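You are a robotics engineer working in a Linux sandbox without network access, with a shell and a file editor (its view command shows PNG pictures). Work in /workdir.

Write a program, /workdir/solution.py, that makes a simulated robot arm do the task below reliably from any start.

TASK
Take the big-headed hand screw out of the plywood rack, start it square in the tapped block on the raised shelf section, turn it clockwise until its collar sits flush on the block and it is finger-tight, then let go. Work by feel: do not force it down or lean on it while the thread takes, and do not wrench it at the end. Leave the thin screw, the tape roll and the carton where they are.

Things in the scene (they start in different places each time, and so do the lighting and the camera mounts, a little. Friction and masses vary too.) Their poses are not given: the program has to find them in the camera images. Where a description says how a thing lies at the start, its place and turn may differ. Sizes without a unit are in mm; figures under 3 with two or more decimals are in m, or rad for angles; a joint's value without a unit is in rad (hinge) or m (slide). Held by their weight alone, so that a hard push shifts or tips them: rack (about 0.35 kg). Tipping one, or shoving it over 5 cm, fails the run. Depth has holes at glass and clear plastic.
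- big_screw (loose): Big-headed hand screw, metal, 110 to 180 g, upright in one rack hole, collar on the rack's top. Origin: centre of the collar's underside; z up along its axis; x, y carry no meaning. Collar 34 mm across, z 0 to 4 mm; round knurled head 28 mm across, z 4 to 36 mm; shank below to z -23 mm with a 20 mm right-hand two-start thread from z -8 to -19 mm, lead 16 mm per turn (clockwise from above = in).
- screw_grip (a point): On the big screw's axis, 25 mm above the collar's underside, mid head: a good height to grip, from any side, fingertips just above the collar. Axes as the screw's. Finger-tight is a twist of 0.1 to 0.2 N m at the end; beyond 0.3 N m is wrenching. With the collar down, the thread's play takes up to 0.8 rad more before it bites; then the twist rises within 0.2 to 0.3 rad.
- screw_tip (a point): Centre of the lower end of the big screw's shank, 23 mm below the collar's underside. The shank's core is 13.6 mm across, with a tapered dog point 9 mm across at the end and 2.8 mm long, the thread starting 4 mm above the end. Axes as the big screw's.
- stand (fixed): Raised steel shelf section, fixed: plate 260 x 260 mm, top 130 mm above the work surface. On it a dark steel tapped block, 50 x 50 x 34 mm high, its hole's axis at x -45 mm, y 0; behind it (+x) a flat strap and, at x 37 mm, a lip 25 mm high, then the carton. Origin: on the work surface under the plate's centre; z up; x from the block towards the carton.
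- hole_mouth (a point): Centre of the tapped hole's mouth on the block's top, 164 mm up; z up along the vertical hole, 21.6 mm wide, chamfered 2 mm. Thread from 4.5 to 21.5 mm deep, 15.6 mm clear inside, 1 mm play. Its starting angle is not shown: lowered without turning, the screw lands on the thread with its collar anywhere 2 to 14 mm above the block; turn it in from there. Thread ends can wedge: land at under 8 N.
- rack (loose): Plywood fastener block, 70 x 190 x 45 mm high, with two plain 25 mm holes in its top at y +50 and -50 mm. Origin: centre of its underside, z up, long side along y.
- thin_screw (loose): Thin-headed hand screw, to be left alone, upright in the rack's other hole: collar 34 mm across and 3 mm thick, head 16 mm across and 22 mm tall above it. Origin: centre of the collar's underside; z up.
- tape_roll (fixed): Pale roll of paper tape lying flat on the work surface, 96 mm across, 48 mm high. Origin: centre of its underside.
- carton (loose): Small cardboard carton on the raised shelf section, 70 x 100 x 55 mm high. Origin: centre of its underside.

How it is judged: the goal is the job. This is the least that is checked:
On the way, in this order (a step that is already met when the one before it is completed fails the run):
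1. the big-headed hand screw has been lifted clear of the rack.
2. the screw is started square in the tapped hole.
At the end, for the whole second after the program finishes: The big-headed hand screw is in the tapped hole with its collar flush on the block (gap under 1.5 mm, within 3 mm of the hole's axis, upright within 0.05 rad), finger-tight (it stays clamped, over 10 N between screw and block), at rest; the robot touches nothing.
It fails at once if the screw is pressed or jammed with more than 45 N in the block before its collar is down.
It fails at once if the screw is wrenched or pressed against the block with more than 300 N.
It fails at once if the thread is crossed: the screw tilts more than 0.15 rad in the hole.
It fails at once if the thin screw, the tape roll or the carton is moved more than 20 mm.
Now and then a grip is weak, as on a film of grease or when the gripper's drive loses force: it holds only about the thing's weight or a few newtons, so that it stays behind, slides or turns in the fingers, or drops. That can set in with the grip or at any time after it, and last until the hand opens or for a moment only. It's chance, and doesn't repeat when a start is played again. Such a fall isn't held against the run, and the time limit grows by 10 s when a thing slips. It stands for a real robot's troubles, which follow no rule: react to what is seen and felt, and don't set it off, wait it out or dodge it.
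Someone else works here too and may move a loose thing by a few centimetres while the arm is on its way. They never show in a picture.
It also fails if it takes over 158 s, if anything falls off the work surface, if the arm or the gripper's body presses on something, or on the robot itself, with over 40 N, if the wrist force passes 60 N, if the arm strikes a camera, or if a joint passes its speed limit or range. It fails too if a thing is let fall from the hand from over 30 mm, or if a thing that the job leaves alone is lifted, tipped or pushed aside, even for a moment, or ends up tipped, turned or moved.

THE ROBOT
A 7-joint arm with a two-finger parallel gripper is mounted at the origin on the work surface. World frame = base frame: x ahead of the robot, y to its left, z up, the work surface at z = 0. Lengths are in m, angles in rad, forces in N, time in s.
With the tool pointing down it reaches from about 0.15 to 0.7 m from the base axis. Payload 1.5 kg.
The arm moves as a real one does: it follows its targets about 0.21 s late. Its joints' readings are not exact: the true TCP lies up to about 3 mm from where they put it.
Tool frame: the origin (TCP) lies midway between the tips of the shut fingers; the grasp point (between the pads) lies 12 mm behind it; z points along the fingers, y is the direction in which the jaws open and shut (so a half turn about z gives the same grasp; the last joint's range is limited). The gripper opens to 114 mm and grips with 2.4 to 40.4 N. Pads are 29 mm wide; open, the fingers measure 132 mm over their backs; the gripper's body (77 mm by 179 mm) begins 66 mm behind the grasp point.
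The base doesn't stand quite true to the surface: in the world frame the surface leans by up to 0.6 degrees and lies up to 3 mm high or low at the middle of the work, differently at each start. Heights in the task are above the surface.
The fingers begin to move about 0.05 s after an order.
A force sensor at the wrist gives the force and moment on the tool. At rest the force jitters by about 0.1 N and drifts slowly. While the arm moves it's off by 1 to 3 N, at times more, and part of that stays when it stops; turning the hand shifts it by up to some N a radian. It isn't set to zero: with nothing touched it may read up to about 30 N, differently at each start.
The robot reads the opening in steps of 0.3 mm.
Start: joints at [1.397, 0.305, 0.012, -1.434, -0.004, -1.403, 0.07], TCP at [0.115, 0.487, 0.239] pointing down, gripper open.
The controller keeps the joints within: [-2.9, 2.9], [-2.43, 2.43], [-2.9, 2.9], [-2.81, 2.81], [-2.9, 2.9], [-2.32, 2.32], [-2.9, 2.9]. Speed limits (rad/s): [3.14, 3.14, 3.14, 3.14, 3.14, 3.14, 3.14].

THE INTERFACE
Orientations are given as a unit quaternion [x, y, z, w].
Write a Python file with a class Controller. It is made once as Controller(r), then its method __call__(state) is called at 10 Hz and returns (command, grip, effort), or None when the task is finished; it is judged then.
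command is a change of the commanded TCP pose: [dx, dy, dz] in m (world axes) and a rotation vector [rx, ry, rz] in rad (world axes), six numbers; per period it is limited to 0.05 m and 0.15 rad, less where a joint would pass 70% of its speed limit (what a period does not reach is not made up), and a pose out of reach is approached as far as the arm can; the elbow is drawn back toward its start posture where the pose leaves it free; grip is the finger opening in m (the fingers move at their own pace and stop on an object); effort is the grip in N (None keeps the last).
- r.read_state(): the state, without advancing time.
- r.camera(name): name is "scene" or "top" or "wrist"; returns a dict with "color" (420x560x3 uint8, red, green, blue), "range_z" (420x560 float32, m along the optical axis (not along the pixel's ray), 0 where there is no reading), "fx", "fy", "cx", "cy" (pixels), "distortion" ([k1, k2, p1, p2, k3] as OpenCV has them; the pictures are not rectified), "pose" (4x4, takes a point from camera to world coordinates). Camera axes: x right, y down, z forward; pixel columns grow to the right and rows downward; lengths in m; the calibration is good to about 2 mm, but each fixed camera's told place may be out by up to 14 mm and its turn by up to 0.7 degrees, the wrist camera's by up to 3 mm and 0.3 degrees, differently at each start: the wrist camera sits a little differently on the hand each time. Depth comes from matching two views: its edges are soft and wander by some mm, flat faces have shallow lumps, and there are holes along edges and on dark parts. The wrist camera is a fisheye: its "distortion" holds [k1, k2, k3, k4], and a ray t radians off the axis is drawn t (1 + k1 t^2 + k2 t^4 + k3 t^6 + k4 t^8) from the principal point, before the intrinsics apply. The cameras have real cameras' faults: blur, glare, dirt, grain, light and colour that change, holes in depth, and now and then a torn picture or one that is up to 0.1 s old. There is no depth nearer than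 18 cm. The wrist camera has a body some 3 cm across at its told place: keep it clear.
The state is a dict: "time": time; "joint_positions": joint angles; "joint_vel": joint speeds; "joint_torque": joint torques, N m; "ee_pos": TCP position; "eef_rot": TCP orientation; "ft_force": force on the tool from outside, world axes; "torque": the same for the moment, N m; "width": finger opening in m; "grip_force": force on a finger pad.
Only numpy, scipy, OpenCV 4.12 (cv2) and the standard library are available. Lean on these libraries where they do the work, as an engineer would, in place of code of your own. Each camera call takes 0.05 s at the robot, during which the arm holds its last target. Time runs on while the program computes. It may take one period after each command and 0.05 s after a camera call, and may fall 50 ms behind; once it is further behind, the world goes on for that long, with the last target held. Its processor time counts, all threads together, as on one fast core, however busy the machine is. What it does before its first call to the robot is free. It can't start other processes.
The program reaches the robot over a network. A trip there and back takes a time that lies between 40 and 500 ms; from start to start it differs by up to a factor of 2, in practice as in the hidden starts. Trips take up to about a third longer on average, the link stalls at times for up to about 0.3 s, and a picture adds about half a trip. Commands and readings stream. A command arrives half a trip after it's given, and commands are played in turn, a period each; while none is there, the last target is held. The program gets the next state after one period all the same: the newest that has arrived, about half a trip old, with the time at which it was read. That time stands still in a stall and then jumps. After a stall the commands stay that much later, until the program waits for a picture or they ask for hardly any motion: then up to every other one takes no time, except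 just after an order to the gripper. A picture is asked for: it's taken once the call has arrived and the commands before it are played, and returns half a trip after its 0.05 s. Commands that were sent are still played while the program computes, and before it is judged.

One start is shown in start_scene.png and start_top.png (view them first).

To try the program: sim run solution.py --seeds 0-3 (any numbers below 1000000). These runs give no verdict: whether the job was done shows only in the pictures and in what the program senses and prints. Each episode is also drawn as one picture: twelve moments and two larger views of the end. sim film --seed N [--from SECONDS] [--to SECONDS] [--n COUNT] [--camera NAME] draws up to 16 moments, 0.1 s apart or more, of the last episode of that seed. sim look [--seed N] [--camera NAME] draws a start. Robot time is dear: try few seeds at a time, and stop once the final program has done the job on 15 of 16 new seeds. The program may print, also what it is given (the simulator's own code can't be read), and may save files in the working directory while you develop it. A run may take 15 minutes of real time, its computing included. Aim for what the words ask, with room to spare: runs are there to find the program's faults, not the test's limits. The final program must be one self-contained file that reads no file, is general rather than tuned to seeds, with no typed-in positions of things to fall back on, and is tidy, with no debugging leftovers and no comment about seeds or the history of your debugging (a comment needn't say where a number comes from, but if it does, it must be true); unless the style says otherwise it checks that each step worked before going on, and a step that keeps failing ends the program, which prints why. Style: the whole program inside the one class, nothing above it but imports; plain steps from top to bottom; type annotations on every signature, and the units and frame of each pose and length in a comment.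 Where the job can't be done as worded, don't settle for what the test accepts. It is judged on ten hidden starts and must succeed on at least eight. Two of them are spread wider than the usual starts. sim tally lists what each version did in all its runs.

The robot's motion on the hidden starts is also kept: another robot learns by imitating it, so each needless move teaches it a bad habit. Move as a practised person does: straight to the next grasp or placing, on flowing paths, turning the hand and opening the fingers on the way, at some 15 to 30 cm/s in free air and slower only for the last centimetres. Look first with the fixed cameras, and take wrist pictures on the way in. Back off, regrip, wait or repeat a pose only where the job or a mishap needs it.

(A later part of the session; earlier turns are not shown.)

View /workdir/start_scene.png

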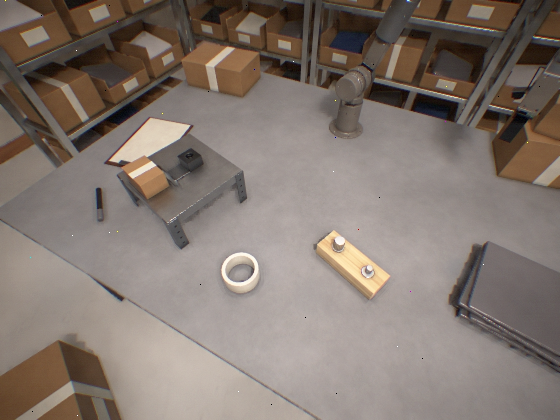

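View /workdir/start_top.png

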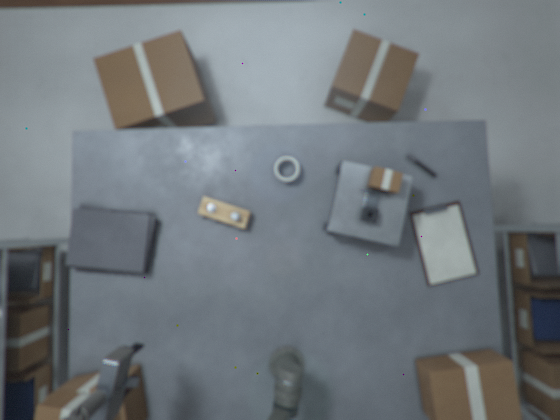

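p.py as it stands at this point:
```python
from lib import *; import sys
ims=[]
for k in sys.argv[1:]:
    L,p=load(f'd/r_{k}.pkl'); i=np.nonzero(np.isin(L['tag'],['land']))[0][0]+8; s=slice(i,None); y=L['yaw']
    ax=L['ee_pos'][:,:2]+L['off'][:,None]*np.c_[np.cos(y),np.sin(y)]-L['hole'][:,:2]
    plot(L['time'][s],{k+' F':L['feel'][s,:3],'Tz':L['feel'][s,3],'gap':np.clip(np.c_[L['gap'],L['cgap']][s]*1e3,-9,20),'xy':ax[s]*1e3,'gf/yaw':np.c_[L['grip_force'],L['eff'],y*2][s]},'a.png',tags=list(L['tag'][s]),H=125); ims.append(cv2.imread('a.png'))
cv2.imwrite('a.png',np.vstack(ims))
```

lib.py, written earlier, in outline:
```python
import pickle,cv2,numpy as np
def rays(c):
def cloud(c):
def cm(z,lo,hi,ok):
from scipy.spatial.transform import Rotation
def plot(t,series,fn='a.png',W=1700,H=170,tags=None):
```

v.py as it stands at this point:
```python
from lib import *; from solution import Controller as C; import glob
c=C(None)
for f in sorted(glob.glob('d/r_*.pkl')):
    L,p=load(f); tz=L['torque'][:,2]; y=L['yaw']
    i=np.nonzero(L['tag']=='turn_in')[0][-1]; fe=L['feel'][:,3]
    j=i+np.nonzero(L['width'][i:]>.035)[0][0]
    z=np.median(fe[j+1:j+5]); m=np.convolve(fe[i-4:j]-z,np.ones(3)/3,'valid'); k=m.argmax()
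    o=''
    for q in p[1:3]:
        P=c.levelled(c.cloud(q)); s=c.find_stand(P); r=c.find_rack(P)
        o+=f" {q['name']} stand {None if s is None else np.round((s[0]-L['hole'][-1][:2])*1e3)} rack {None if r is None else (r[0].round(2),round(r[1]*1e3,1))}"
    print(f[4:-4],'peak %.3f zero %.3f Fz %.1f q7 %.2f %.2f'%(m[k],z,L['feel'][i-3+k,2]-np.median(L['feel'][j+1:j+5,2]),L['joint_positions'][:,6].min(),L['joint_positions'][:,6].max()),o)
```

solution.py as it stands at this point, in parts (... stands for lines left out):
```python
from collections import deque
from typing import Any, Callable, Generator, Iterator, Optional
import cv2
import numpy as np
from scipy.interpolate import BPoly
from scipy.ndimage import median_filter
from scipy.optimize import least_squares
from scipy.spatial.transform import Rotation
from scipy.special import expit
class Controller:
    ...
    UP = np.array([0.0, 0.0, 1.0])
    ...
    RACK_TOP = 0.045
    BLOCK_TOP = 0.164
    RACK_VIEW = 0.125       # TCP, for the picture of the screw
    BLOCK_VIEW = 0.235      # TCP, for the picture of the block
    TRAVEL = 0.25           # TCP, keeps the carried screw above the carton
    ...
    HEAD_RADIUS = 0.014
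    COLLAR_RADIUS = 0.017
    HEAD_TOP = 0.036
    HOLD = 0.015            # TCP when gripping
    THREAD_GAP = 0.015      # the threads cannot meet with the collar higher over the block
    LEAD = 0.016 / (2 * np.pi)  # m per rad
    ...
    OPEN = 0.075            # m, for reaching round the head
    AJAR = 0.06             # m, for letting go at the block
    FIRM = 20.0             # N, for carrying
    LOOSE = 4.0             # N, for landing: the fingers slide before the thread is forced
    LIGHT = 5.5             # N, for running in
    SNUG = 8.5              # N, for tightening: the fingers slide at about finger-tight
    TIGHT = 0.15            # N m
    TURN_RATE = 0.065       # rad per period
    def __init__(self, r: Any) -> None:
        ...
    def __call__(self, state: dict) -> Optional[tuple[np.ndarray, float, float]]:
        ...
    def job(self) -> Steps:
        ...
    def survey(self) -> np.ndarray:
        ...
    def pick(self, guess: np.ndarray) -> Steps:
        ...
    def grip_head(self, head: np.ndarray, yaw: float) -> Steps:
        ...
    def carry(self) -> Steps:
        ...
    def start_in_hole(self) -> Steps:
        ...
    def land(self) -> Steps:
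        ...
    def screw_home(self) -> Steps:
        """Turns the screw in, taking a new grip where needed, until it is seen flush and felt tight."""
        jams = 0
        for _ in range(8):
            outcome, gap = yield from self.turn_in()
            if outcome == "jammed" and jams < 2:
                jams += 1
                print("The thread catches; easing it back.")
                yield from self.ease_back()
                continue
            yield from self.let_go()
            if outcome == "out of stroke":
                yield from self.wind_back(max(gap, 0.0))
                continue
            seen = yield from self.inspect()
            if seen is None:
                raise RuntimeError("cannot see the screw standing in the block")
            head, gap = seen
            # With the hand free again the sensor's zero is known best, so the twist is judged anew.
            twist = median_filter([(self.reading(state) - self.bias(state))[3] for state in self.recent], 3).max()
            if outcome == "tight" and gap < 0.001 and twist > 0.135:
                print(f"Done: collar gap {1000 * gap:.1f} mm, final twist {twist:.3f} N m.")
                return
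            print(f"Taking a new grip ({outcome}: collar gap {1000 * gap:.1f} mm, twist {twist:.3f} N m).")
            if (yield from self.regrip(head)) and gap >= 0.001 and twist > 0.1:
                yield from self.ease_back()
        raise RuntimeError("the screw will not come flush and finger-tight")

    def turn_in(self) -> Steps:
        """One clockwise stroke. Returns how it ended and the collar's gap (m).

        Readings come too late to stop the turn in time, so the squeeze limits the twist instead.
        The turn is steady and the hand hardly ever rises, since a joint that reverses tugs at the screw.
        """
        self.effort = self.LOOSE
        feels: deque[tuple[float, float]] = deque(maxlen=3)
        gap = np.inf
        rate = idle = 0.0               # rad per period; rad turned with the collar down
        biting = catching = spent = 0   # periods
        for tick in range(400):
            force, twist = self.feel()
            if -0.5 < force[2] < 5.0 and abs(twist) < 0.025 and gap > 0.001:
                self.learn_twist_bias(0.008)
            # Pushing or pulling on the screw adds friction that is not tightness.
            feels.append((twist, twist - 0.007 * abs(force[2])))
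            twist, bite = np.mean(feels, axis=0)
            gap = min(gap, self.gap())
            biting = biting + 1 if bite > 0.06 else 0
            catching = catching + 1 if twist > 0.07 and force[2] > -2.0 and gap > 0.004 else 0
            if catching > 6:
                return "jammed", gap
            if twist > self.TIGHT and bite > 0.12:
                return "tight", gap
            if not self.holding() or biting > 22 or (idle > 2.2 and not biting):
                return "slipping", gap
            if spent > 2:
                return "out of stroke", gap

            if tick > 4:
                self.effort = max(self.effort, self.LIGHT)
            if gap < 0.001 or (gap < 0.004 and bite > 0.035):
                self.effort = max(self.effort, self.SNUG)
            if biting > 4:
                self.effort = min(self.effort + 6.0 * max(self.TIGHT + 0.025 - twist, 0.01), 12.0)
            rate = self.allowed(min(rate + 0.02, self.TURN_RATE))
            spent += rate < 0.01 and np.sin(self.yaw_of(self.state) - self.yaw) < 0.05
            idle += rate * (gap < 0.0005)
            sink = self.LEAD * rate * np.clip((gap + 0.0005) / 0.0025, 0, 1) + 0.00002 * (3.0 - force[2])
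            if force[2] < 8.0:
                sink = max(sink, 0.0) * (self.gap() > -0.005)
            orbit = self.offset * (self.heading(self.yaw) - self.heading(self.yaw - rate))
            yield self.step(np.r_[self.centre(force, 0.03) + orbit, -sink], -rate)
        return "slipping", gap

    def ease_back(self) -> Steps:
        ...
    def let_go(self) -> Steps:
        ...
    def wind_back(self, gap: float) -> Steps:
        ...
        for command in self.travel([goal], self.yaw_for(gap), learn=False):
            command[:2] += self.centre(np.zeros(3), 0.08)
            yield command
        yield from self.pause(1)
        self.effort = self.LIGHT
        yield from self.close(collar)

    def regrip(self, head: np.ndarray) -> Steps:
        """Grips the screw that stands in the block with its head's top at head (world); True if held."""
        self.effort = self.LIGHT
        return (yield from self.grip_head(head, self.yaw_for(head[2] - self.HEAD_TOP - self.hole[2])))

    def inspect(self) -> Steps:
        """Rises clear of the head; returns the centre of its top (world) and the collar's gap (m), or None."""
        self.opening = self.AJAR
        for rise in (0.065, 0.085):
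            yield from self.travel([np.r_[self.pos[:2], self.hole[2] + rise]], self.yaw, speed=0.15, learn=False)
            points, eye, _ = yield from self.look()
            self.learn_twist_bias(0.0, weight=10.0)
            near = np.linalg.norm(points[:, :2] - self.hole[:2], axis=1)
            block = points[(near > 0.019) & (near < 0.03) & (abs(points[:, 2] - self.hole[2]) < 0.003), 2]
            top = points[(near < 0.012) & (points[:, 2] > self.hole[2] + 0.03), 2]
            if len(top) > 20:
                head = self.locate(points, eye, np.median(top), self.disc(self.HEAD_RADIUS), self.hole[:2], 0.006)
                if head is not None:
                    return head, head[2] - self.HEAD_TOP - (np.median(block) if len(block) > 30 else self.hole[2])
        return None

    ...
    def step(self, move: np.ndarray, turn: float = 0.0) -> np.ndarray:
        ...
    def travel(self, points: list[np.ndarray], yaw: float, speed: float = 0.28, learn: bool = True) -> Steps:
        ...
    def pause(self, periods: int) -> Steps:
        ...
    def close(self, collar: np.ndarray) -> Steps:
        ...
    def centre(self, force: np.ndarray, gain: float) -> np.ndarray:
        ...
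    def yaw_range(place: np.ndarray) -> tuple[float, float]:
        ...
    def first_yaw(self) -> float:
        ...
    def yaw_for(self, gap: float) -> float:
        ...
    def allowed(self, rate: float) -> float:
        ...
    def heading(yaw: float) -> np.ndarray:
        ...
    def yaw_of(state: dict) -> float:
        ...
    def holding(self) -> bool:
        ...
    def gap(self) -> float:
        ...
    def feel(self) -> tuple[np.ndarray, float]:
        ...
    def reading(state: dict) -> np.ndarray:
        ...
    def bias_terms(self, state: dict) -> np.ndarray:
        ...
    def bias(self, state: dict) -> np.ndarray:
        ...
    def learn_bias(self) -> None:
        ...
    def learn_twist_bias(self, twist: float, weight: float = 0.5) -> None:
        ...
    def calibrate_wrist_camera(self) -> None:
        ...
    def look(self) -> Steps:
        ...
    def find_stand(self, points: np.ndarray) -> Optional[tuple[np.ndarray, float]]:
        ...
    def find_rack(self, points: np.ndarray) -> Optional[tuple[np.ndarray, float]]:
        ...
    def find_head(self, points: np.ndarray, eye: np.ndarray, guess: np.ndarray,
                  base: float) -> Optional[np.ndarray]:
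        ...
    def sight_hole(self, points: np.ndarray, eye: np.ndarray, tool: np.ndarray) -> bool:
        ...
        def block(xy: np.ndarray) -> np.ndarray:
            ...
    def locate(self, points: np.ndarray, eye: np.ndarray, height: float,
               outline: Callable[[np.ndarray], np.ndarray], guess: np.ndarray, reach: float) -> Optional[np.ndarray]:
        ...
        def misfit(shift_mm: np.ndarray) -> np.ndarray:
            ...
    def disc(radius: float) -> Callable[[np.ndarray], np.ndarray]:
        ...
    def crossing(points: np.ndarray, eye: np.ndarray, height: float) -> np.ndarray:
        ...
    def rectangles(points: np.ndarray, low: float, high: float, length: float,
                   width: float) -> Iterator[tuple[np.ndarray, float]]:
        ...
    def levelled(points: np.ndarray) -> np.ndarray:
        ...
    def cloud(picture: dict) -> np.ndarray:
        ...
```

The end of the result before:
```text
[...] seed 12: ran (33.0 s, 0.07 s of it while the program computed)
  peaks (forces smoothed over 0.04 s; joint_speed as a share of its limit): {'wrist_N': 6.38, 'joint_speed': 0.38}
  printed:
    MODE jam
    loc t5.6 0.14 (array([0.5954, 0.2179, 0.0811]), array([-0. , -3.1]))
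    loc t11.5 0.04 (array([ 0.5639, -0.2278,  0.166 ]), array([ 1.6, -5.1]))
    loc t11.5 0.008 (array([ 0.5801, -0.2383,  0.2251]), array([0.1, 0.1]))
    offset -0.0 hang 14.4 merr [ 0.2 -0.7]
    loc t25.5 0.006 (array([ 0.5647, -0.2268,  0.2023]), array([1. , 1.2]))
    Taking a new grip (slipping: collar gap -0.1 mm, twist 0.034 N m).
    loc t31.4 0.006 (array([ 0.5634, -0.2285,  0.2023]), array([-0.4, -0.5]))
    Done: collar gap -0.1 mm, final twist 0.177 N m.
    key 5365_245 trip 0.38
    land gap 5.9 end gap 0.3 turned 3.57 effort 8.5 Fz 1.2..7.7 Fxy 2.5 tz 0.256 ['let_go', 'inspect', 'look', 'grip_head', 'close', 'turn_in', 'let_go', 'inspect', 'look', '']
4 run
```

```bash
cd /workdir; python3 p.py 5656_166 5535_192 5365_245; sim film --seed 8 --from 15 --to 27 --n 12 --camera wrist
```

View /workdir/a.png

```text
picture: /workdir/pics/part_0_8.png
```

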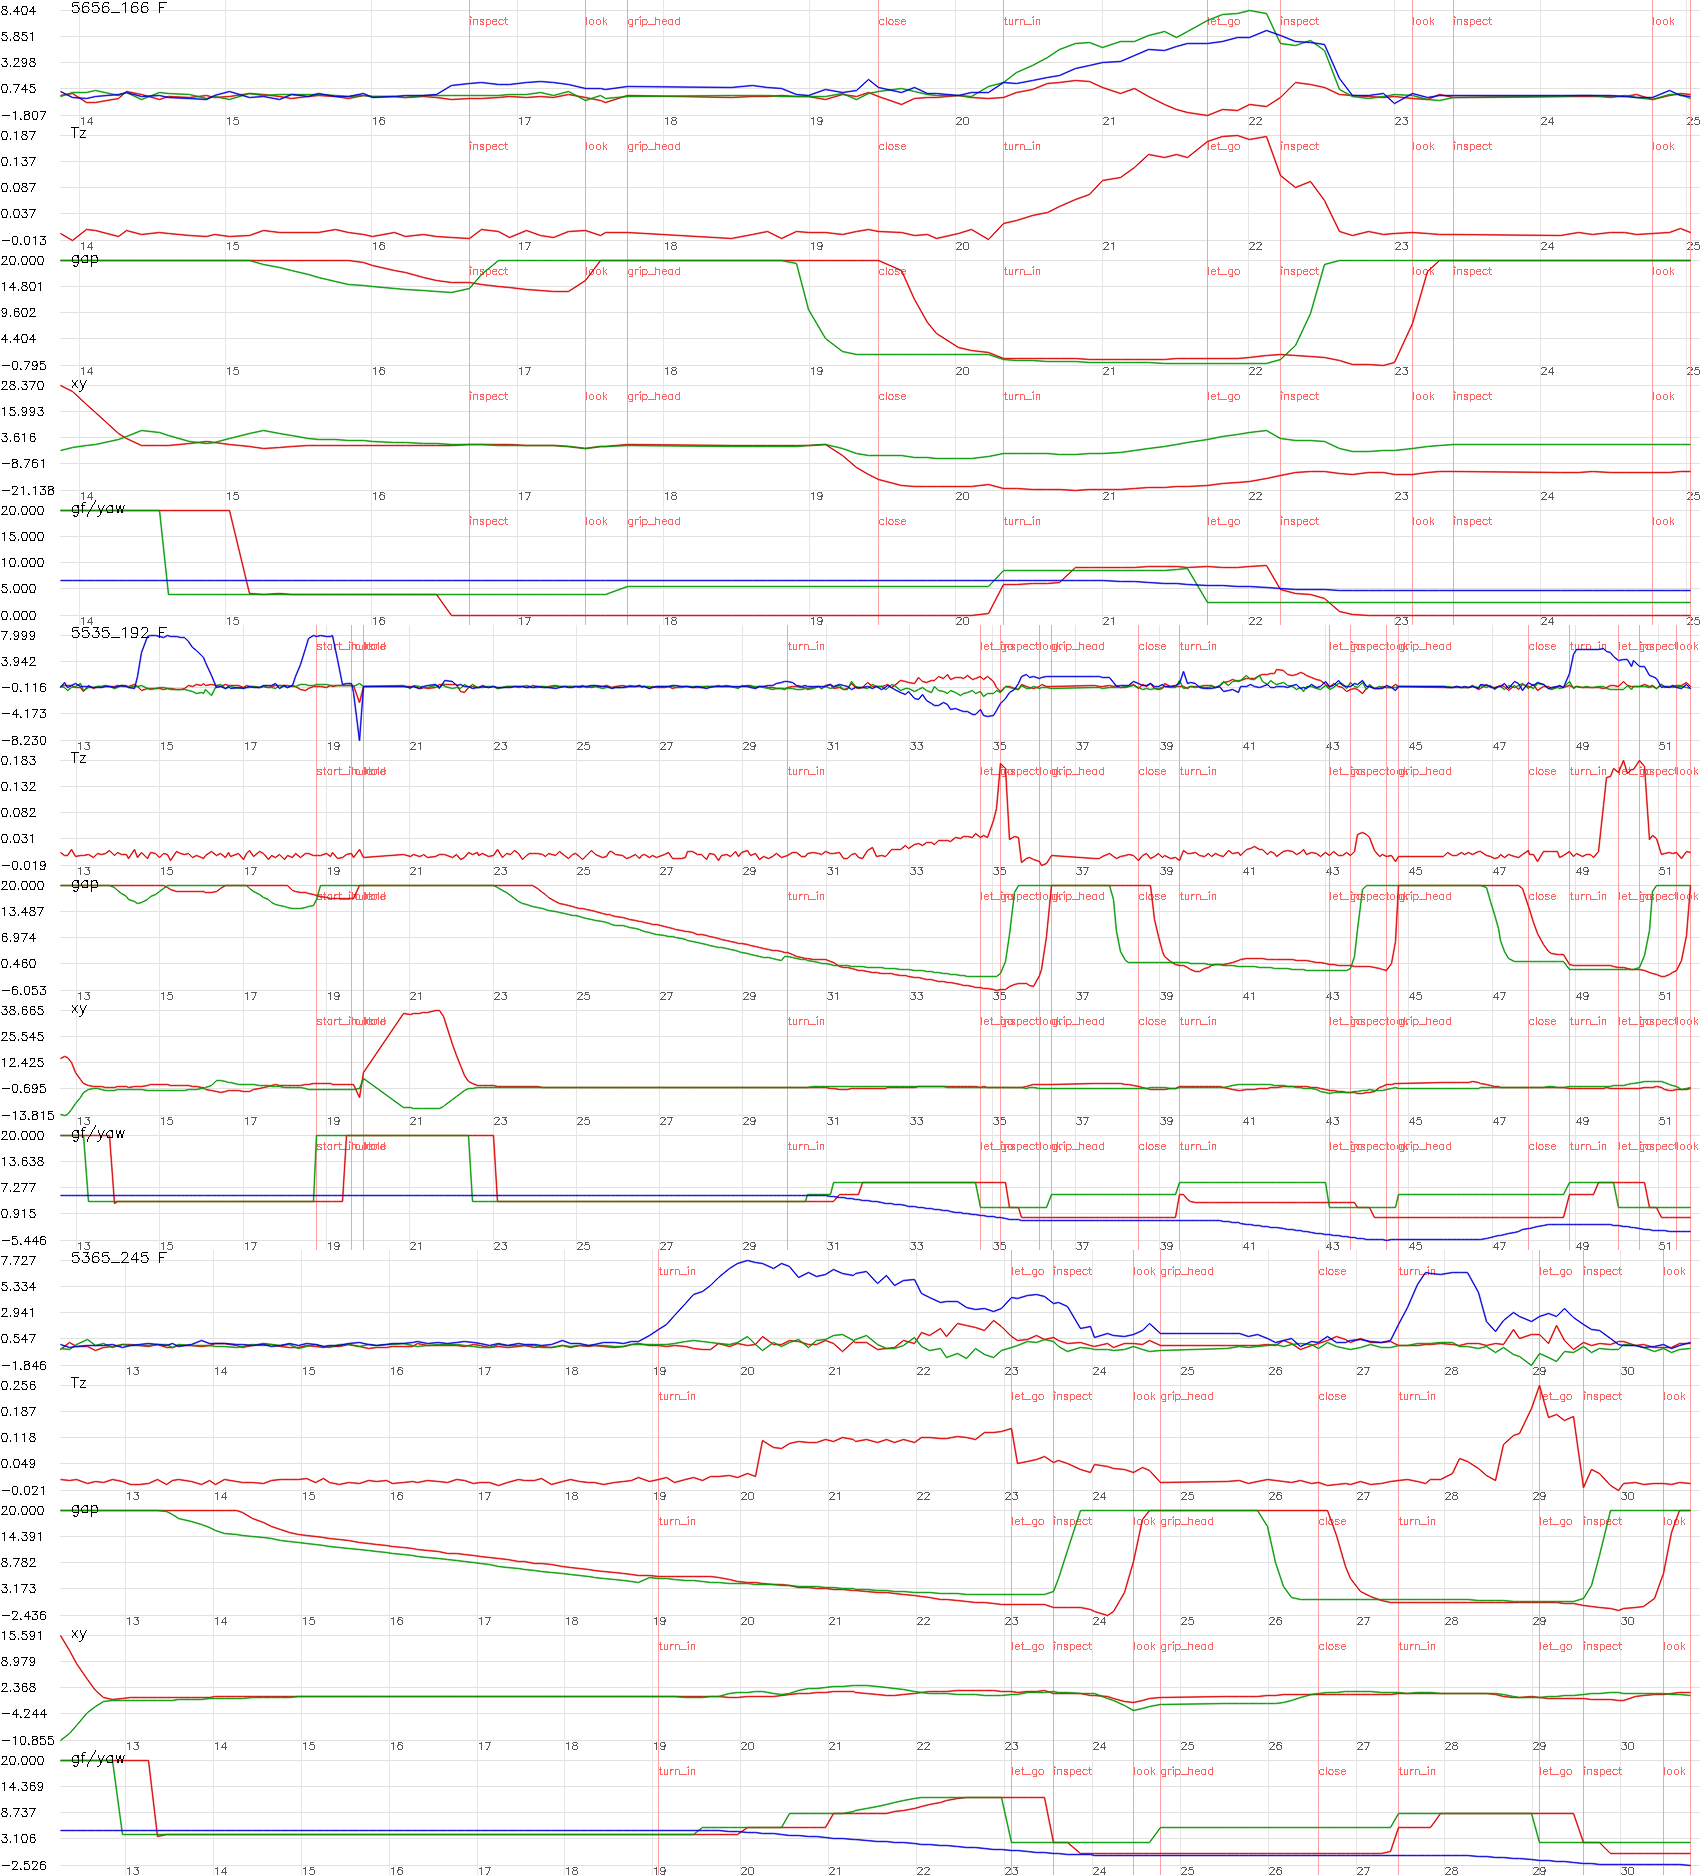

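View /workdir/pics/part_0_8.png

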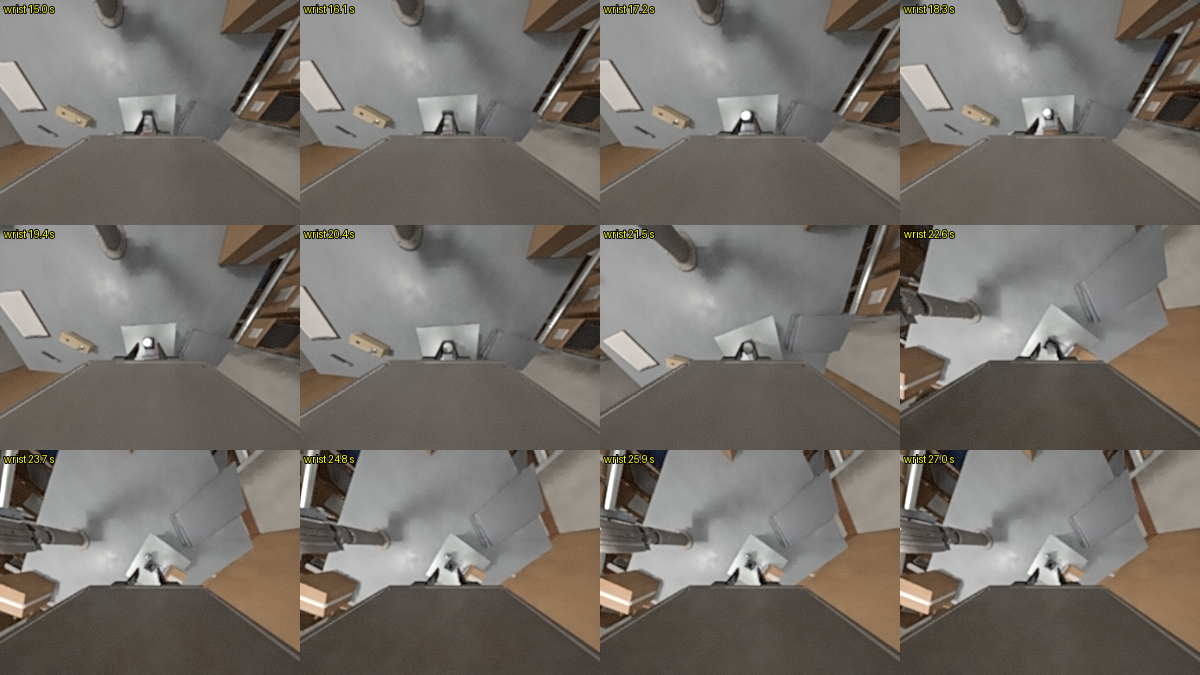

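```bash
cd /workdir; python3 - <<'E'
exec(open('ed.py').read())
between("    def regrip(","    def inspect(",'''    def regrip(self, head: np.ndarray) -> Steps:
        """Grips the screw that stands in the block with its head's top at head (world); True if held."""
        yaw = self.yaw_for(head[2] - self.HEAD_TOP - self.hole[2])
        dx, dy = head[:2] - self.hole[:2]
        if np.hypot(dx, dy) > 0.004:
            # It leans: jaws that close along the lean and over the hole stand it up again.
            yaw = self.first_yaw() - (self.first_yaw() - np.arctan2(dy, dx) - np.pi / 2) % np.pi
            self.opening = 0.09
            head = np.r_[self.hole[:2], head[2] + 0.005]
            yield from self.travel([np.r_[head[:2], self.pos[2]]], yaw)
        self.effort = self.LIGHT
        return (yield from self.grip_head(head, yaw))

''')
rep("""            top = points[(near < 0.012) & (points[:, 2] > self.hole[2] + 0.03), 2]""","""            top = points[(near < 0.025) & (points[:, 2] > self.hole[2] + 0.03), 2]""")
rep("self.hole[:2], 0.006)","self.hole[:2], 0.022)")
rep("if outcome == \"tight\" and gap < 0.001 and twist > 0.135:","square = np.linalg.norm(head[:2] - self.hole[:2]) < 0.004\n            if outcome == \"tight\" and square and gap < 0.001 and twist > 0.135:")
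save()
E
(cat solution.py tail.py; echo "MODES={5656:'drop',5711:'jam'}"; cat inj.py) > dev.py; sim run dev.py --seeds 8,13 | grep -v drawn; python3 p.py 5656_166 5711_73
```

View /workdir/a.png

```text
seed 8: ran (40.97 s, 0.11 s of it while the program computed)
  peaks (forces smoothed over 0.04 s; joint_speed as a share of its limit): {'wrist_N': 15.46, 'joint_speed': 0.4}
  printed:
    MODE drop
    loc t6.7 0.14 (array([ 0.5656, -0.318 ,  0.0795]), array([-1.1,  4.8]))
    loc t13.0 0.04 (array([0.466 , 0.2502, 0.1625]), array([-3.7,  5.9]))
    loc t13.0 0.008 (array([0.4953, 0.246 , 0.2262]), array([0.1, 0.3]))
    offset -0.1 hang 13.9 merr [-0.9 -2.1]
    The screw slipped from the fingers.
    loc t18.3 0.022 None
    loc t19.9 0.022 (array([0.4446, 0.2545, 0.2046]), array([-21.4,   4.5]))
    loc t39.4 0.022 (array([0.4651, 0.249 , 0.1988]), array([-1., -1.]))
    Done: collar gap 0.2 mm, final twist 0.162 N m.
    key 5656_166 trip 0.42
    land gap 11.0 end gap 3.1 turned 1.34 effort 8.7 Fz -3.0..8.6 Fxy 3.6 tz 0.173 ['look', 'inspect', 'look', 'regrip', 'grip_head', 'close', 'turn_in', 'let_go', 'wind_back', 'close', 'turn_in', 'let_go', 'inspect', 'look', '']
seed 13: ran (39.49 s, 0.06 s of it while the program computed)
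  peaks (forces smoothed over 0.04 s; joint_speed as a share of its limit): {'wrist_N': 9.07, 'joint_speed': 0.35}
  printed:
    MODE jam
    loc t6.1 0.14 (array([0.5701, 0.2928, 0.0815]), array([-0.5, -4.7]))
    loc t12.4 0.04 (array([ 0.4681, -0.1545,  0.1644]), array([ 2.3, -6. ]))
    loc t12.4 0.008 (array([ 0.4827, -0.162 ,  0.226 ]), array([-1. ,  0.1]))
    offset 0.8 hang 14.1 merr [-0.5  0.8]
    loc t21.4 0.022 (array([ 0.4703, -0.1567,  0.2101]), array([ 1.8, -2.7]))
    Taking a new grip (tight: collar gap 9.7 mm, twist 0.073 N m).
    The thread catches; easing it back.
    loc t37.9 0.022 (array([ 0.4676, -0.1543,  0.2004]), array([-0.9, -0.2]))
    Done: collar gap -0.2 mm, final twist 0.190 N m.
    key 5711_73 trip 0.48
    land gap 11.9 end gap -1.5 turned 5.52 effort 8.5 Fz -2.5..6.9 Fxy 2.7 tz 0.195 ['let_go', 'inspect', 'look', 'grip_head', 'close', 'turn_in', 'ease_back', 'turn_in', 'let_go', 'inspect', 'look', '']
2 run
```

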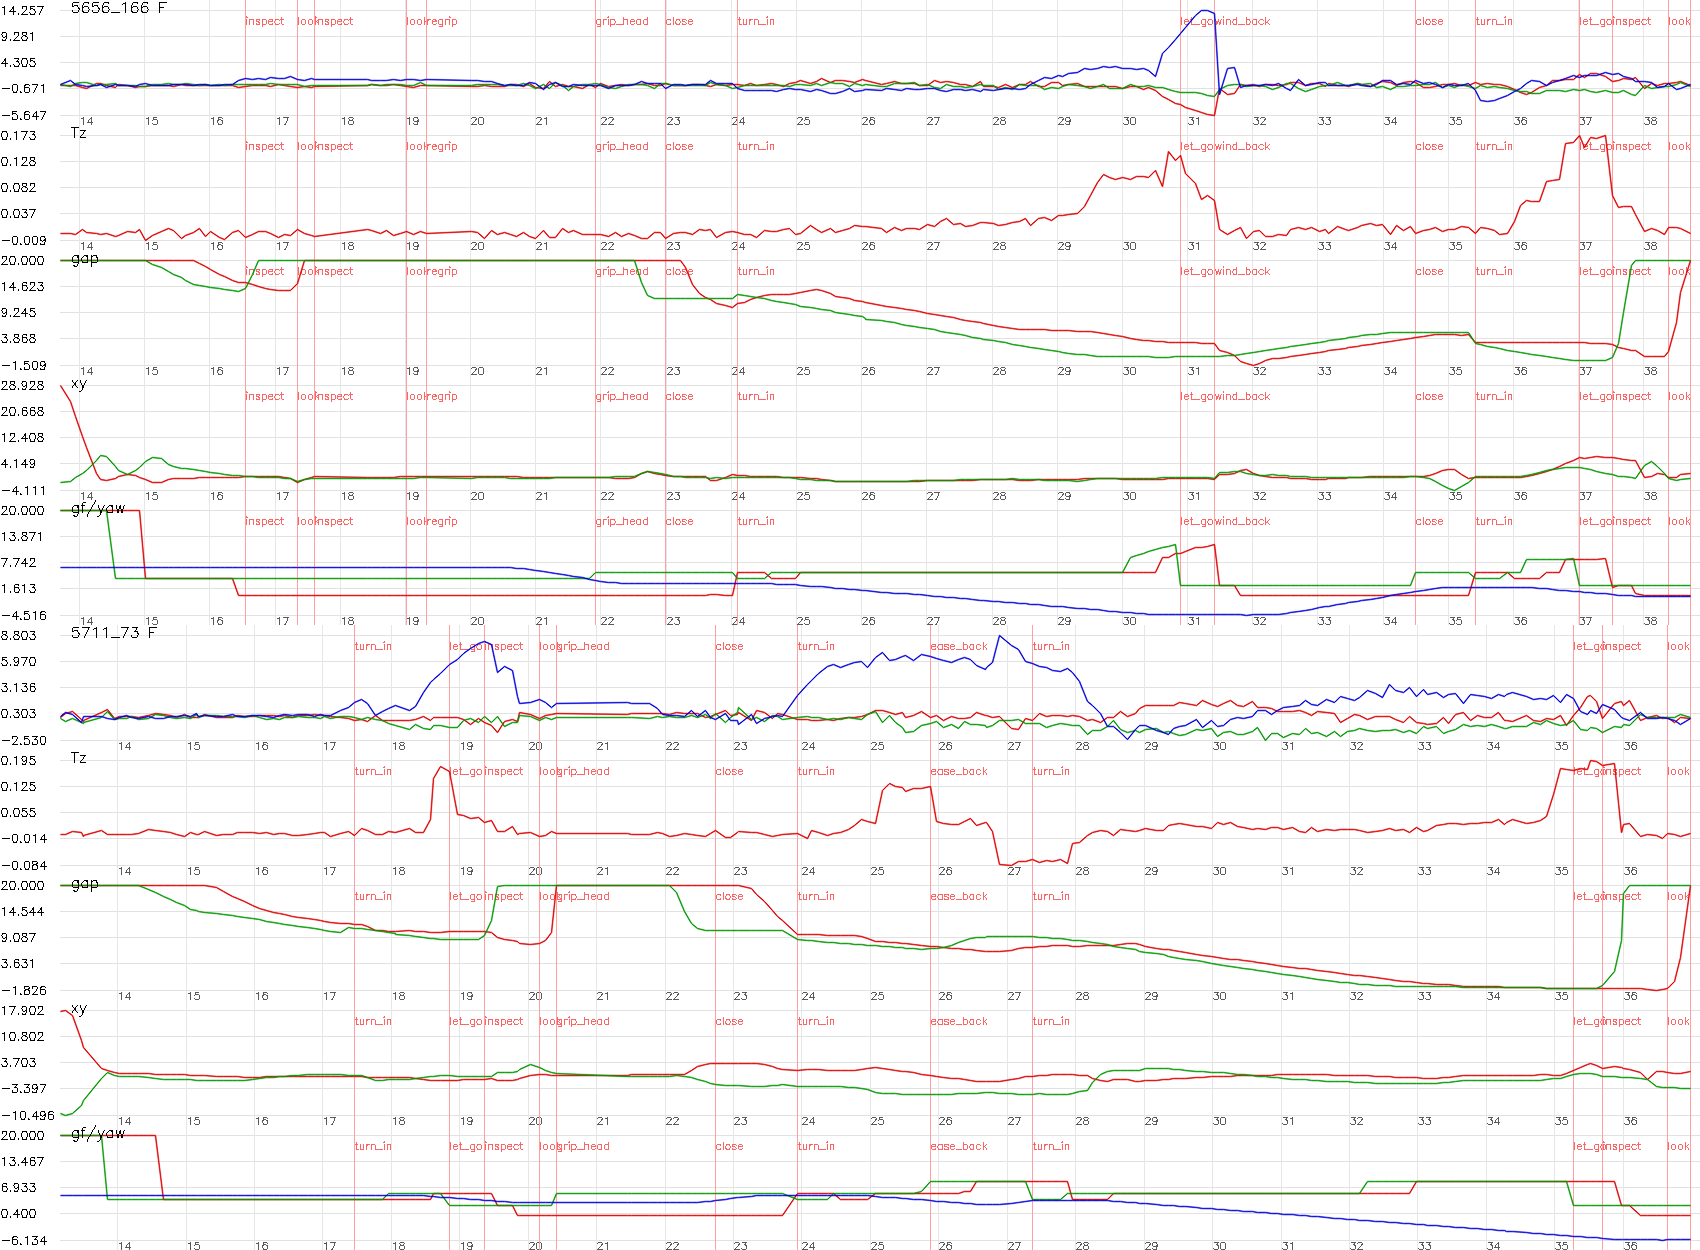

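```bash
cd /workdir; python3 - <<'E'
exec(open('ed.py').read())
rep("""                return "tight", gap""","""                return ("tight" if gap < 0.006 else "jammed"), gap""")
save()
E
cat > v.py <<'E'
from lib import *; import glob
for f in sorted(glob.glob('d/r_*.pkl')):
    L,p=load(f); y=L['yaw']; h=np.c_[np.cos(y),np.sin(y)]
    ax=L['ee_pos'][:,:2]+L['off'][:,None]*h-L['hole'][:,:2]
    i=np.nonzero(L['tag']=='let_go')[0][0]
    m=np.isin(L['tag'],['land','turn_in'])&(L['gap']<.019)&(L['gap']>.001); m[i:]=False
    if not m.any(): continue
    d=np.linalg.norm(ax,axis=1); lever=.027+L['gap']+.008
    ld=m&(L['tag']=='land')
    print(f[4:-4],'dev land %.1f turn %.1f  along x %.1f  tilt bound %.3f  Fxy %.1f'%(d[ld].max()*1e3,d[m].max()*1e3,abs((ax*h).sum(1))[m].max()*1e3,(d/lever)[m].max(),np.linalg.norm(L['feel'][m,:2],axis=1).max()))
E
python3 v.py; cat solution.py | sed -n 1,330p
```

View /workdir/pics/film_25_11.png

```text
5141_-104 dev land 0.9 turn 0.9  along x 0.6  tilt bound 0.018  Fxy 2.1
5270_68 dev land 1.1 turn 1.1  along x 0.9  tilt bound 0.026  Fxy 1.6
5355_14 dev land 0.9 turn 2.8  along x 2.8  tilt bound 0.066  Fxy 2.2
from collections import deque
from typing import Any, Callable, Generator, Iterator, Optional

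import cv2
import numpy as np
from scipy.interpolate import BPoly
from scipy.ndimage import median_filter
from scipy.optimize import least_squares
from scipy.spatial.transform import Rotation
from scipy.special import expit


class Controller:
    """Takes the big hand screw from the rack and turns it finger-tight into the tapped block.

    Lengths are in m, angles in rad, forces in N and twists in N m. Positions are in the world
    frame unless marked "tool". The yaw is the heading of the tool's x axis (the camera's side)
    with the fingers pointing down. Each step is a generator that yields one command per period.
    """

    Steps = Generator[np.ndarray, None, Any]
    UP = np.array([0.0, 0.0, 1.0])

    # Heights above the work surface, m.
    RACK_TOP = 0.045
    BLOCK_TOP = 0.164
    RACK_VIEW = 0.125       # TCP, for the picture of the screw
    BLOCK_VIEW = 0.235      # TCP, for the picture of the block
    TRAVEL = 0.25           # TCP, keeps the carried screw above the carton

    # The screw, m; heights are above the collar's underside.
    HEAD_RADIUS = 0.014
    COLLAR_RADIUS = 0.017
    HEAD_TOP = 0.036
    HOLD = 0.015            # TCP when gripping
    THREAD_GAP = 0.015      # the threads cannot meet with the collar higher over the block
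    LEAD = 0.016 / (2 * np.pi)  # m per rad

    # The hand.
    OPEN = 0.075            # m, for reaching round the head
    AJAR = 0.06             # m, for letting go at the block
    FIRM = 20.0             # N, for carrying
    LOOSE = 4.0             # N, for landing: the fingers slide before the thread is forced
    LIGHT = 5.5             # N, for running in
    SNUG = 8.5              # N, for tightening: the fingers slide at about finger-tight
    TIGHT = 0.15            # N m
    TURN_RATE = 0.065       # rad per period

    def __init__(self, r: Any) -> None:
        self.r = r
        self.steps = self.job()
        self.state: dict = {}
        self.recent: deque[dict] = deque(maxlen=40)
        self.opening, self.effort = self.OPEN, self.FIRM
        self.pos, self.yaw = np.zeros(3), 0.0   # commanded TCP, world
        self.lean = np.zeros(3)                 # rotation vector owed to point down, world
        self.mount = np.eye(4)                  # wrist camera as told, tool
        self.mount_error = np.zeros(2)          # xy shift of what it sees, tool
        self.hole = np.zeros(3)                 # hole's mouth, world
        self.stand_yaw = 0.0
        self.offset = 0.0                       # held screw's axis along x, tool
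        self.hang = self.HOLD                   # held collar's underside along z, tool
        self.bias_normal = np.diag([1e-6] * 6 + [1e-3] * 2)  # normal equations of the sensor's bias
        self.bias_sum = np.zeros(8)
        self.free_fz: list[float] = []          # vertical readings with nothing touched

    def __call__(self, state: dict) -> Optional[tuple[np.ndarray, float, float]]:
        self.state = state
        self.recent.append(state)
        try:
            return next(self.steps), self.opening, self.effort
        except StopIteration:
            return None
        except RuntimeError as why:
            print(f"Stopped: {why}")
            return None

    # ------------------------------------------------------------------ the job

    def job(self) -> Steps:
        self.calibrate_wrist_camera()
        screw = self.survey()
        for _ in range(4):
            screw = yield from self.pick(screw)
            if (yield from self.carry()) and (yield from self.start_in_hole()):
                break
            print("The screw slipped from the fingers.")
            if np.linalg.norm(self.pos[:2] - self.hole[:2]) < 0.01:
                seen = yield from self.inspect()
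                if seen is not None and (yield from self.regrip(seen[0])):
                    break
        else:
            raise RuntimeError("the screw keeps slipping from the fingers")
        yield from self.screw_home()

    def survey(self) -> np.ndarray:
        """Finds the block with the fixed cameras and returns the screw's xy (world, to ~2 cm)."""
        for _ in range(3):
            maps = [self.levelled(self.cloud(self.r.camera(name))) for name in ("top", "scene")]
            stands = [s for s in map(self.find_stand, maps) if s is not None]
            screws = [s for s in map(self.find_rack, maps) if s is not None]
            if stands and screws:
                self.hole = np.r_[np.mean([xy for xy, _ in stands], axis=0), self.BLOCK_TOP]
                self.stand_yaw = stands[0][1]
                surest = max(screws, key=lambda s: s[1])[0]
                return np.mean([xy for xy, _ in screws if np.linalg.norm(xy - surest) < 0.06], axis=0)
        raise RuntimeError("the fixed cameras do not show both the rack and the stand")

    def pick(self, guess: np.ndarray) -> Steps:
        """Grips the head of the screw that stands near guess (xy, world) and returns its xy."""
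        # The gripper's narrow side faces the stand, give or take what saves turning to and fro.
        dx, dy = self.hole[:2] - guess
        low, high = sorted((self.yaw, self.first_yaw()))
        facing = np.arctan2(dy, dx)
        facing += np.pi * round(((low + high) / 2 - facing) / np.pi)
        yaw = np.clip(np.clip(facing, low, high), facing - 0.6, facing + 0.6)
        yaw = np.clip(yaw, *self.yaw_range(guess))
        self.opening, self.effort = self.OPEN, self.FIRM
        via = [np.r_[guess, max(self.pos[2], self.RACK_VIEW)]] * 2
        for attempt in range(4):
            view = np.r_[guess - 0.01 * attempt * self.heading(yaw), self.RACK_VIEW + 0.015 * attempt]
            yield from self.travel(via + [view], yaw)
            via = []
            points, eye, _ = yield from self.look()
            head = self.find_head(points, eye, guess, self.RACK_TOP)
            if head is None:
                continue
            guess = head[:2]
            if (yield from self.grip_head(head, yaw)):
                return guess
        raise RuntimeError("cannot find and grip the big screw in the rack")

    def grip_head(self, head: np.ndarray, yaw: float) -> Steps:
        """Comes down round the head (centre of its top, world) and closes; True if it is held."""
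        above = np.r_[head[:2], self.pos[2] - 0.01]
        goal = head - (self.HEAD_TOP - self.HOLD) * self.UP
        rest = self.state["ft_force"][2]
        for command in self.travel([above, head + 0.01 * self.UP, goal], yaw, speed=0.12):
            if self.state["ft_force"][2] - rest > 10.0:
                return False
            yield command
        yield from self.pause(1)
        return (yield from self.close(head - self.HEAD_TOP * self.UP))

    def carry(self) -> Steps:
        """Lifts the screw straight out and swings it over the block; False if it is lost."""
        yaw = self.first_yaw()
        top = np.r_[self.pos[:2], self.TRAVEL]
        view = np.r_[self.hole[:2] - 0.025 * self.heading(yaw), self.BLOCK_VIEW]
        for command in self.travel([top, top, view], yaw):
            if not self.holding():
                return False
            yield command
        return True

    def start_in_hole(self) -> Steps:
        """Sights the hole and lands the screw on the thread; False if the screw is lost."""
        for attempt in range(4):
            if attempt:
                self.effort = self.FIRM
                view = np.r_[self.hole[:2] - (0.025 + 0.007 * attempt) * self.heading(self.yaw), self.TRAVEL]
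                yield from self.travel([np.r_[self.pos[:2], self.TRAVEL]] * 2 + [view], self.yaw)
            points, eye, tool = yield from self.look()
            if not self.holding():
                return False
            if self.sight_hole(points, eye, tool) and (yield from self.land()):
                return True
            if not self.holding():
                return False
        raise RuntimeError("cannot get the screw into the tapped hole")

    def land(self) -> Steps:
        """Lowers the screw without turning until it rests on the thread; True if it got there."""
        seat = self.hole[2] + self.hang
        xy = self.hole[:2] - self.offset * self.heading(self.yaw)
        self.free_fz = []
        yield from self.travel([np.r_[xy, seat + 0.04], np.r_[xy, seat + 0.028]], self.yaw, speed=0.1)
        for tick in range(140):
            if not self.holding():
                return False
            gap = self.gap()
            if gap > 0.025:  # the tip is still above the block
                self.learn_bias()
            if tick > 5:
                self.effort = self.LOOSE
            force, _ = self.feel()
            if gap < self.THREAD_GAP and force[2] > 0.7 or gap < -0.002:
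                yield self.step(0.001 * self.UP)
                return True
            if gap > self.THREAD_GAP and tick > 60:
                break
            sink = 0.0007 if self.pos[2] - seat > self.THREAD_GAP + 0.0005 else 0.00023
            aside = self.centre(force, 0.08) * (gap < 0.03)
            yield self.step(np.r_[aside, -sink * np.clip(1 - force[2] / 3, -1, 1)])
        return False

    def screw_home(self) -> Steps:
        """Turns the screw in, taking a new grip where needed, until it is seen flush and felt tight."""
        jams = 0
        for _ in range(8):
            outcome, gap = yield from self.turn_in()
            if outcome == "jammed" and jams < 2:
                jams += 1
                print("The thread catches; easing it back.")
                yield from self.ease_back()
                continue
            yield from self.let_go()
            if outcome == "out of stroke":
                yield from self.wind_back(max(gap, 0.0))
                continue
            seen = yield from self.inspect()
            if seen is None:
                raise RuntimeError("cannot see the screw standing in the block")
            head, gap = seen
            # With the hand free again the sensor's zero is known best, so the twist is judged anew.
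            twist = median_filter([(self.reading(state) - self.bias(state))[3] for state in self.recent], 3).max()
            square = np.linalg.norm(head[:2] - self.hole[:2]) < 0.004
            if outcome == "tight" and square and gap < 0.001 and twist > 0.135:
                print(f"Done: collar gap {1000 * gap:.1f} mm, final twist {twist:.3f} N m.")
                return
            print(f"Taking a new grip ({outcome}: collar gap {1000 * gap:.1f} mm, twist {twist:.3f} N m).")
            if (yield from self.regrip(head)) and gap >= 0.001 and twist > 0.1:
                yield from self.ease_back()
        raise RuntimeError("the screw will not come flush and finger-tight")

    def turn_in(self) -> Steps:
        """One clockwise stroke. Returns how it ended and the collar's gap (m).

        Readings come too late to stop the turn in time, so the squeeze limits the twist instead.
        The turn is steady and the hand hardly ever rises, since a joint that reverses tugs at the screw.
        """
        self.effort = self.LOOSE
        feels: deque[tuple[float, float]] = deque(maxlen=3)
        gap = np.inf
        rate = idle = 0.0               # rad per period; rad turned with the collar down
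        biting = catching = spent = 0   # periods
        for tick in range(400):
            force, twist = self.feel()
            if -0.5 < force[2] < 5.0 and abs(twist) < 0.025 and gap > 0.001:
                self.learn_twist_bias(0.008)
            # Pushing or pulling on the screw adds friction that is not tightness.
            feels.append((twist, twist - 0.007 * abs(force[2])))
            twist, bite = np.mean(feels, axis=0)
            gap = min(gap, self.gap())
            biting = biting + 1 if bite > 0.06 else 0
            catching = catching + 1 if twist > 0.07 and force[2] > -2.0 and gap > 0.004 else 0
            if catching > 6:
                return "jammed", gap
            if twist > self.TIGHT and bite > 0.12:
                return ("tight" if gap < 0.006 else "jammed"), gap
            if not self.holding() or biting > 22 or (idle > 2.2 and not biting):
                return "slipping", gap
            if spent > 2:
                return "out of stroke", gap

            if tick > 4:
                self.effort = max(self.effort, self.LIGHT)
            if gap < 0.001 or (gap < 0.004 and bite > 0.035):
                self.effort = max(self.effort, self.SNUG)
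            if biting > 4:
                self.effort = min(self.effort + 6.0 * max(self.TIGHT + 0.025 - twist, 0.01), 12.0)
            rate = self.allowed(min(rate + 0.02, self.TURN_RATE))
            spent += rate < 0.01 and np.sin(self.yaw_of(self.state) - self.yaw) < 0.05
            idle += rate * (gap < 0.0005)
            sink = self.LEAD * rate * np.clip((gap + 0.0005) / 0.0025, 0, 1) + 0.00002 * (3.0 - force[2])
            if force[2] < 8.0:
                sink = max(sink, 0.0) * (self.gap() > -0.005)
            orbit = self.offset * (self.heading(self.yaw) - self.heading(self.yaw - rate))
            yield self.step(np.r_[self.centre(force, 0.03) + orbit, -sink], -rate)
        return "slipping", gap

    def ease_back(self) -> Steps:
        """Turns a little anticlockwise, rising with the thread, to free wedged thread ends."""
        turn = np.clip(self.first_yaw() - self.yaw, 0.0, 0.6)
        self.effort = self.SNUG
        yield from self.travel([self.pos + (0.001 + self.LEAD * turn) * self.UP], self.yaw + turn, learn=False)
        yield from self.pause(5)

    def let_go(self) -> Steps:
        """Slackens the grip while the turn runs out, so that the arm does not spring, then opens."""
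        self.effort = 2.4
        for share in (0.8, 0.5, 0.2):
            yield self.step(np.r_[self.centre(self.feel()[0], 0.0), 0.0], -self.allowed(share * self.TURN_RATE))
        self.opening = self.AJAR
        yield from self.pause(2)

    def wind_back(self, gap: float) -> Steps:
        """Turns the open hand back and grips the screw, whose collar is gap (m) over the block, anew."""
        collar = self.hole + gap * self.UP
        self.offset = 0.0
        goal = np.r_[self.pos[:2], collar[2] + self.HOLD]
        for command in self.travel([goal], self.yaw_for(gap), learn=False):
            command[:2] += self.centre(np.zeros(3), 0.08)
            yield command
        yield from self.pause(1)
        self.effort = self.LIGHT
        yield from self.close(collar)

    def regrip(self, head: np.ndarray) -> Steps:
        """Grips the screw that stands in the block with its head's top at head (world); True if held."""
        yaw = self.yaw_for(head[2] - self.HEAD_TOP - self.hole[2])
        dx, dy = head[:2] - self.hole[:2]
        if np.hypot(dx, dy) > 0.004:
            # It leans: jaws that close along the lean and over the hole stand it up again.
            yaw = self.first_yaw() - (self.first_yaw() - np.arctan2(dy, dx) - np.pi / 2) % np.pi
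            self.opening = 0.09
            head = np.r_[self.hole[:2], head[2] + 0.005]
            yield from self.travel([np.r_[head[:2], self.pos[2]]], yaw)
        self.effort = self.LIGHT
        return (yield from self.grip_head(head, yaw))

    def inspect(self) -> Steps:
        """Rises clear of the head; returns the centre of its top (world) and the collar's gap (m), or None."""
        self.opening = self.AJAR
        for rise in (0.065, 0.085):
            yield from self.travel([np.r_[self.pos[:2], self.hole[2] + rise]], self.yaw, speed=0.15, learn=False)
            points, eye, _ = yield from self.look()
            self.learn_twist_bias(0.0, weight=10.0)
            near = np.linalg.norm(points[:, :2] - self.hole[:2], axis=1)
            block = points[(near > 0.019) & (near < 0.03) & (abs(points[:, 2] - self.hole[2]) < 0.003), 2]
            top = points[(near < 0.025) & (points[:, 2] > self.hole[2] + 0.03), 2]
            if len(top) > 20:
                head = self.locate(points, eye, np.median(top), self.disc(self.HEAD_RADIUS), self.hole[:2], 0.022)
                if head is not None:
                    return head, head[2] - self.HEAD_TOP - (np.median(block) if len(block) > 30 else self.hole[2])
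        return None

    # ------------------------------------------------------------------ moving

    def step(self, move: np.ndarray, turn: float = 0.0) -> np.ndarray:
Traceback (most recent call last):
  File "/workdir/v.py", line 5, in <module>
    i=np.nonzero(L['tag']=='let_go')[0][0]
      ~~~~~~~~~~~~~~~~~~~~~~~~~~~~~~~~~^^^
IndexError: index 0 is out of bounds for axis 0 with size 0
```

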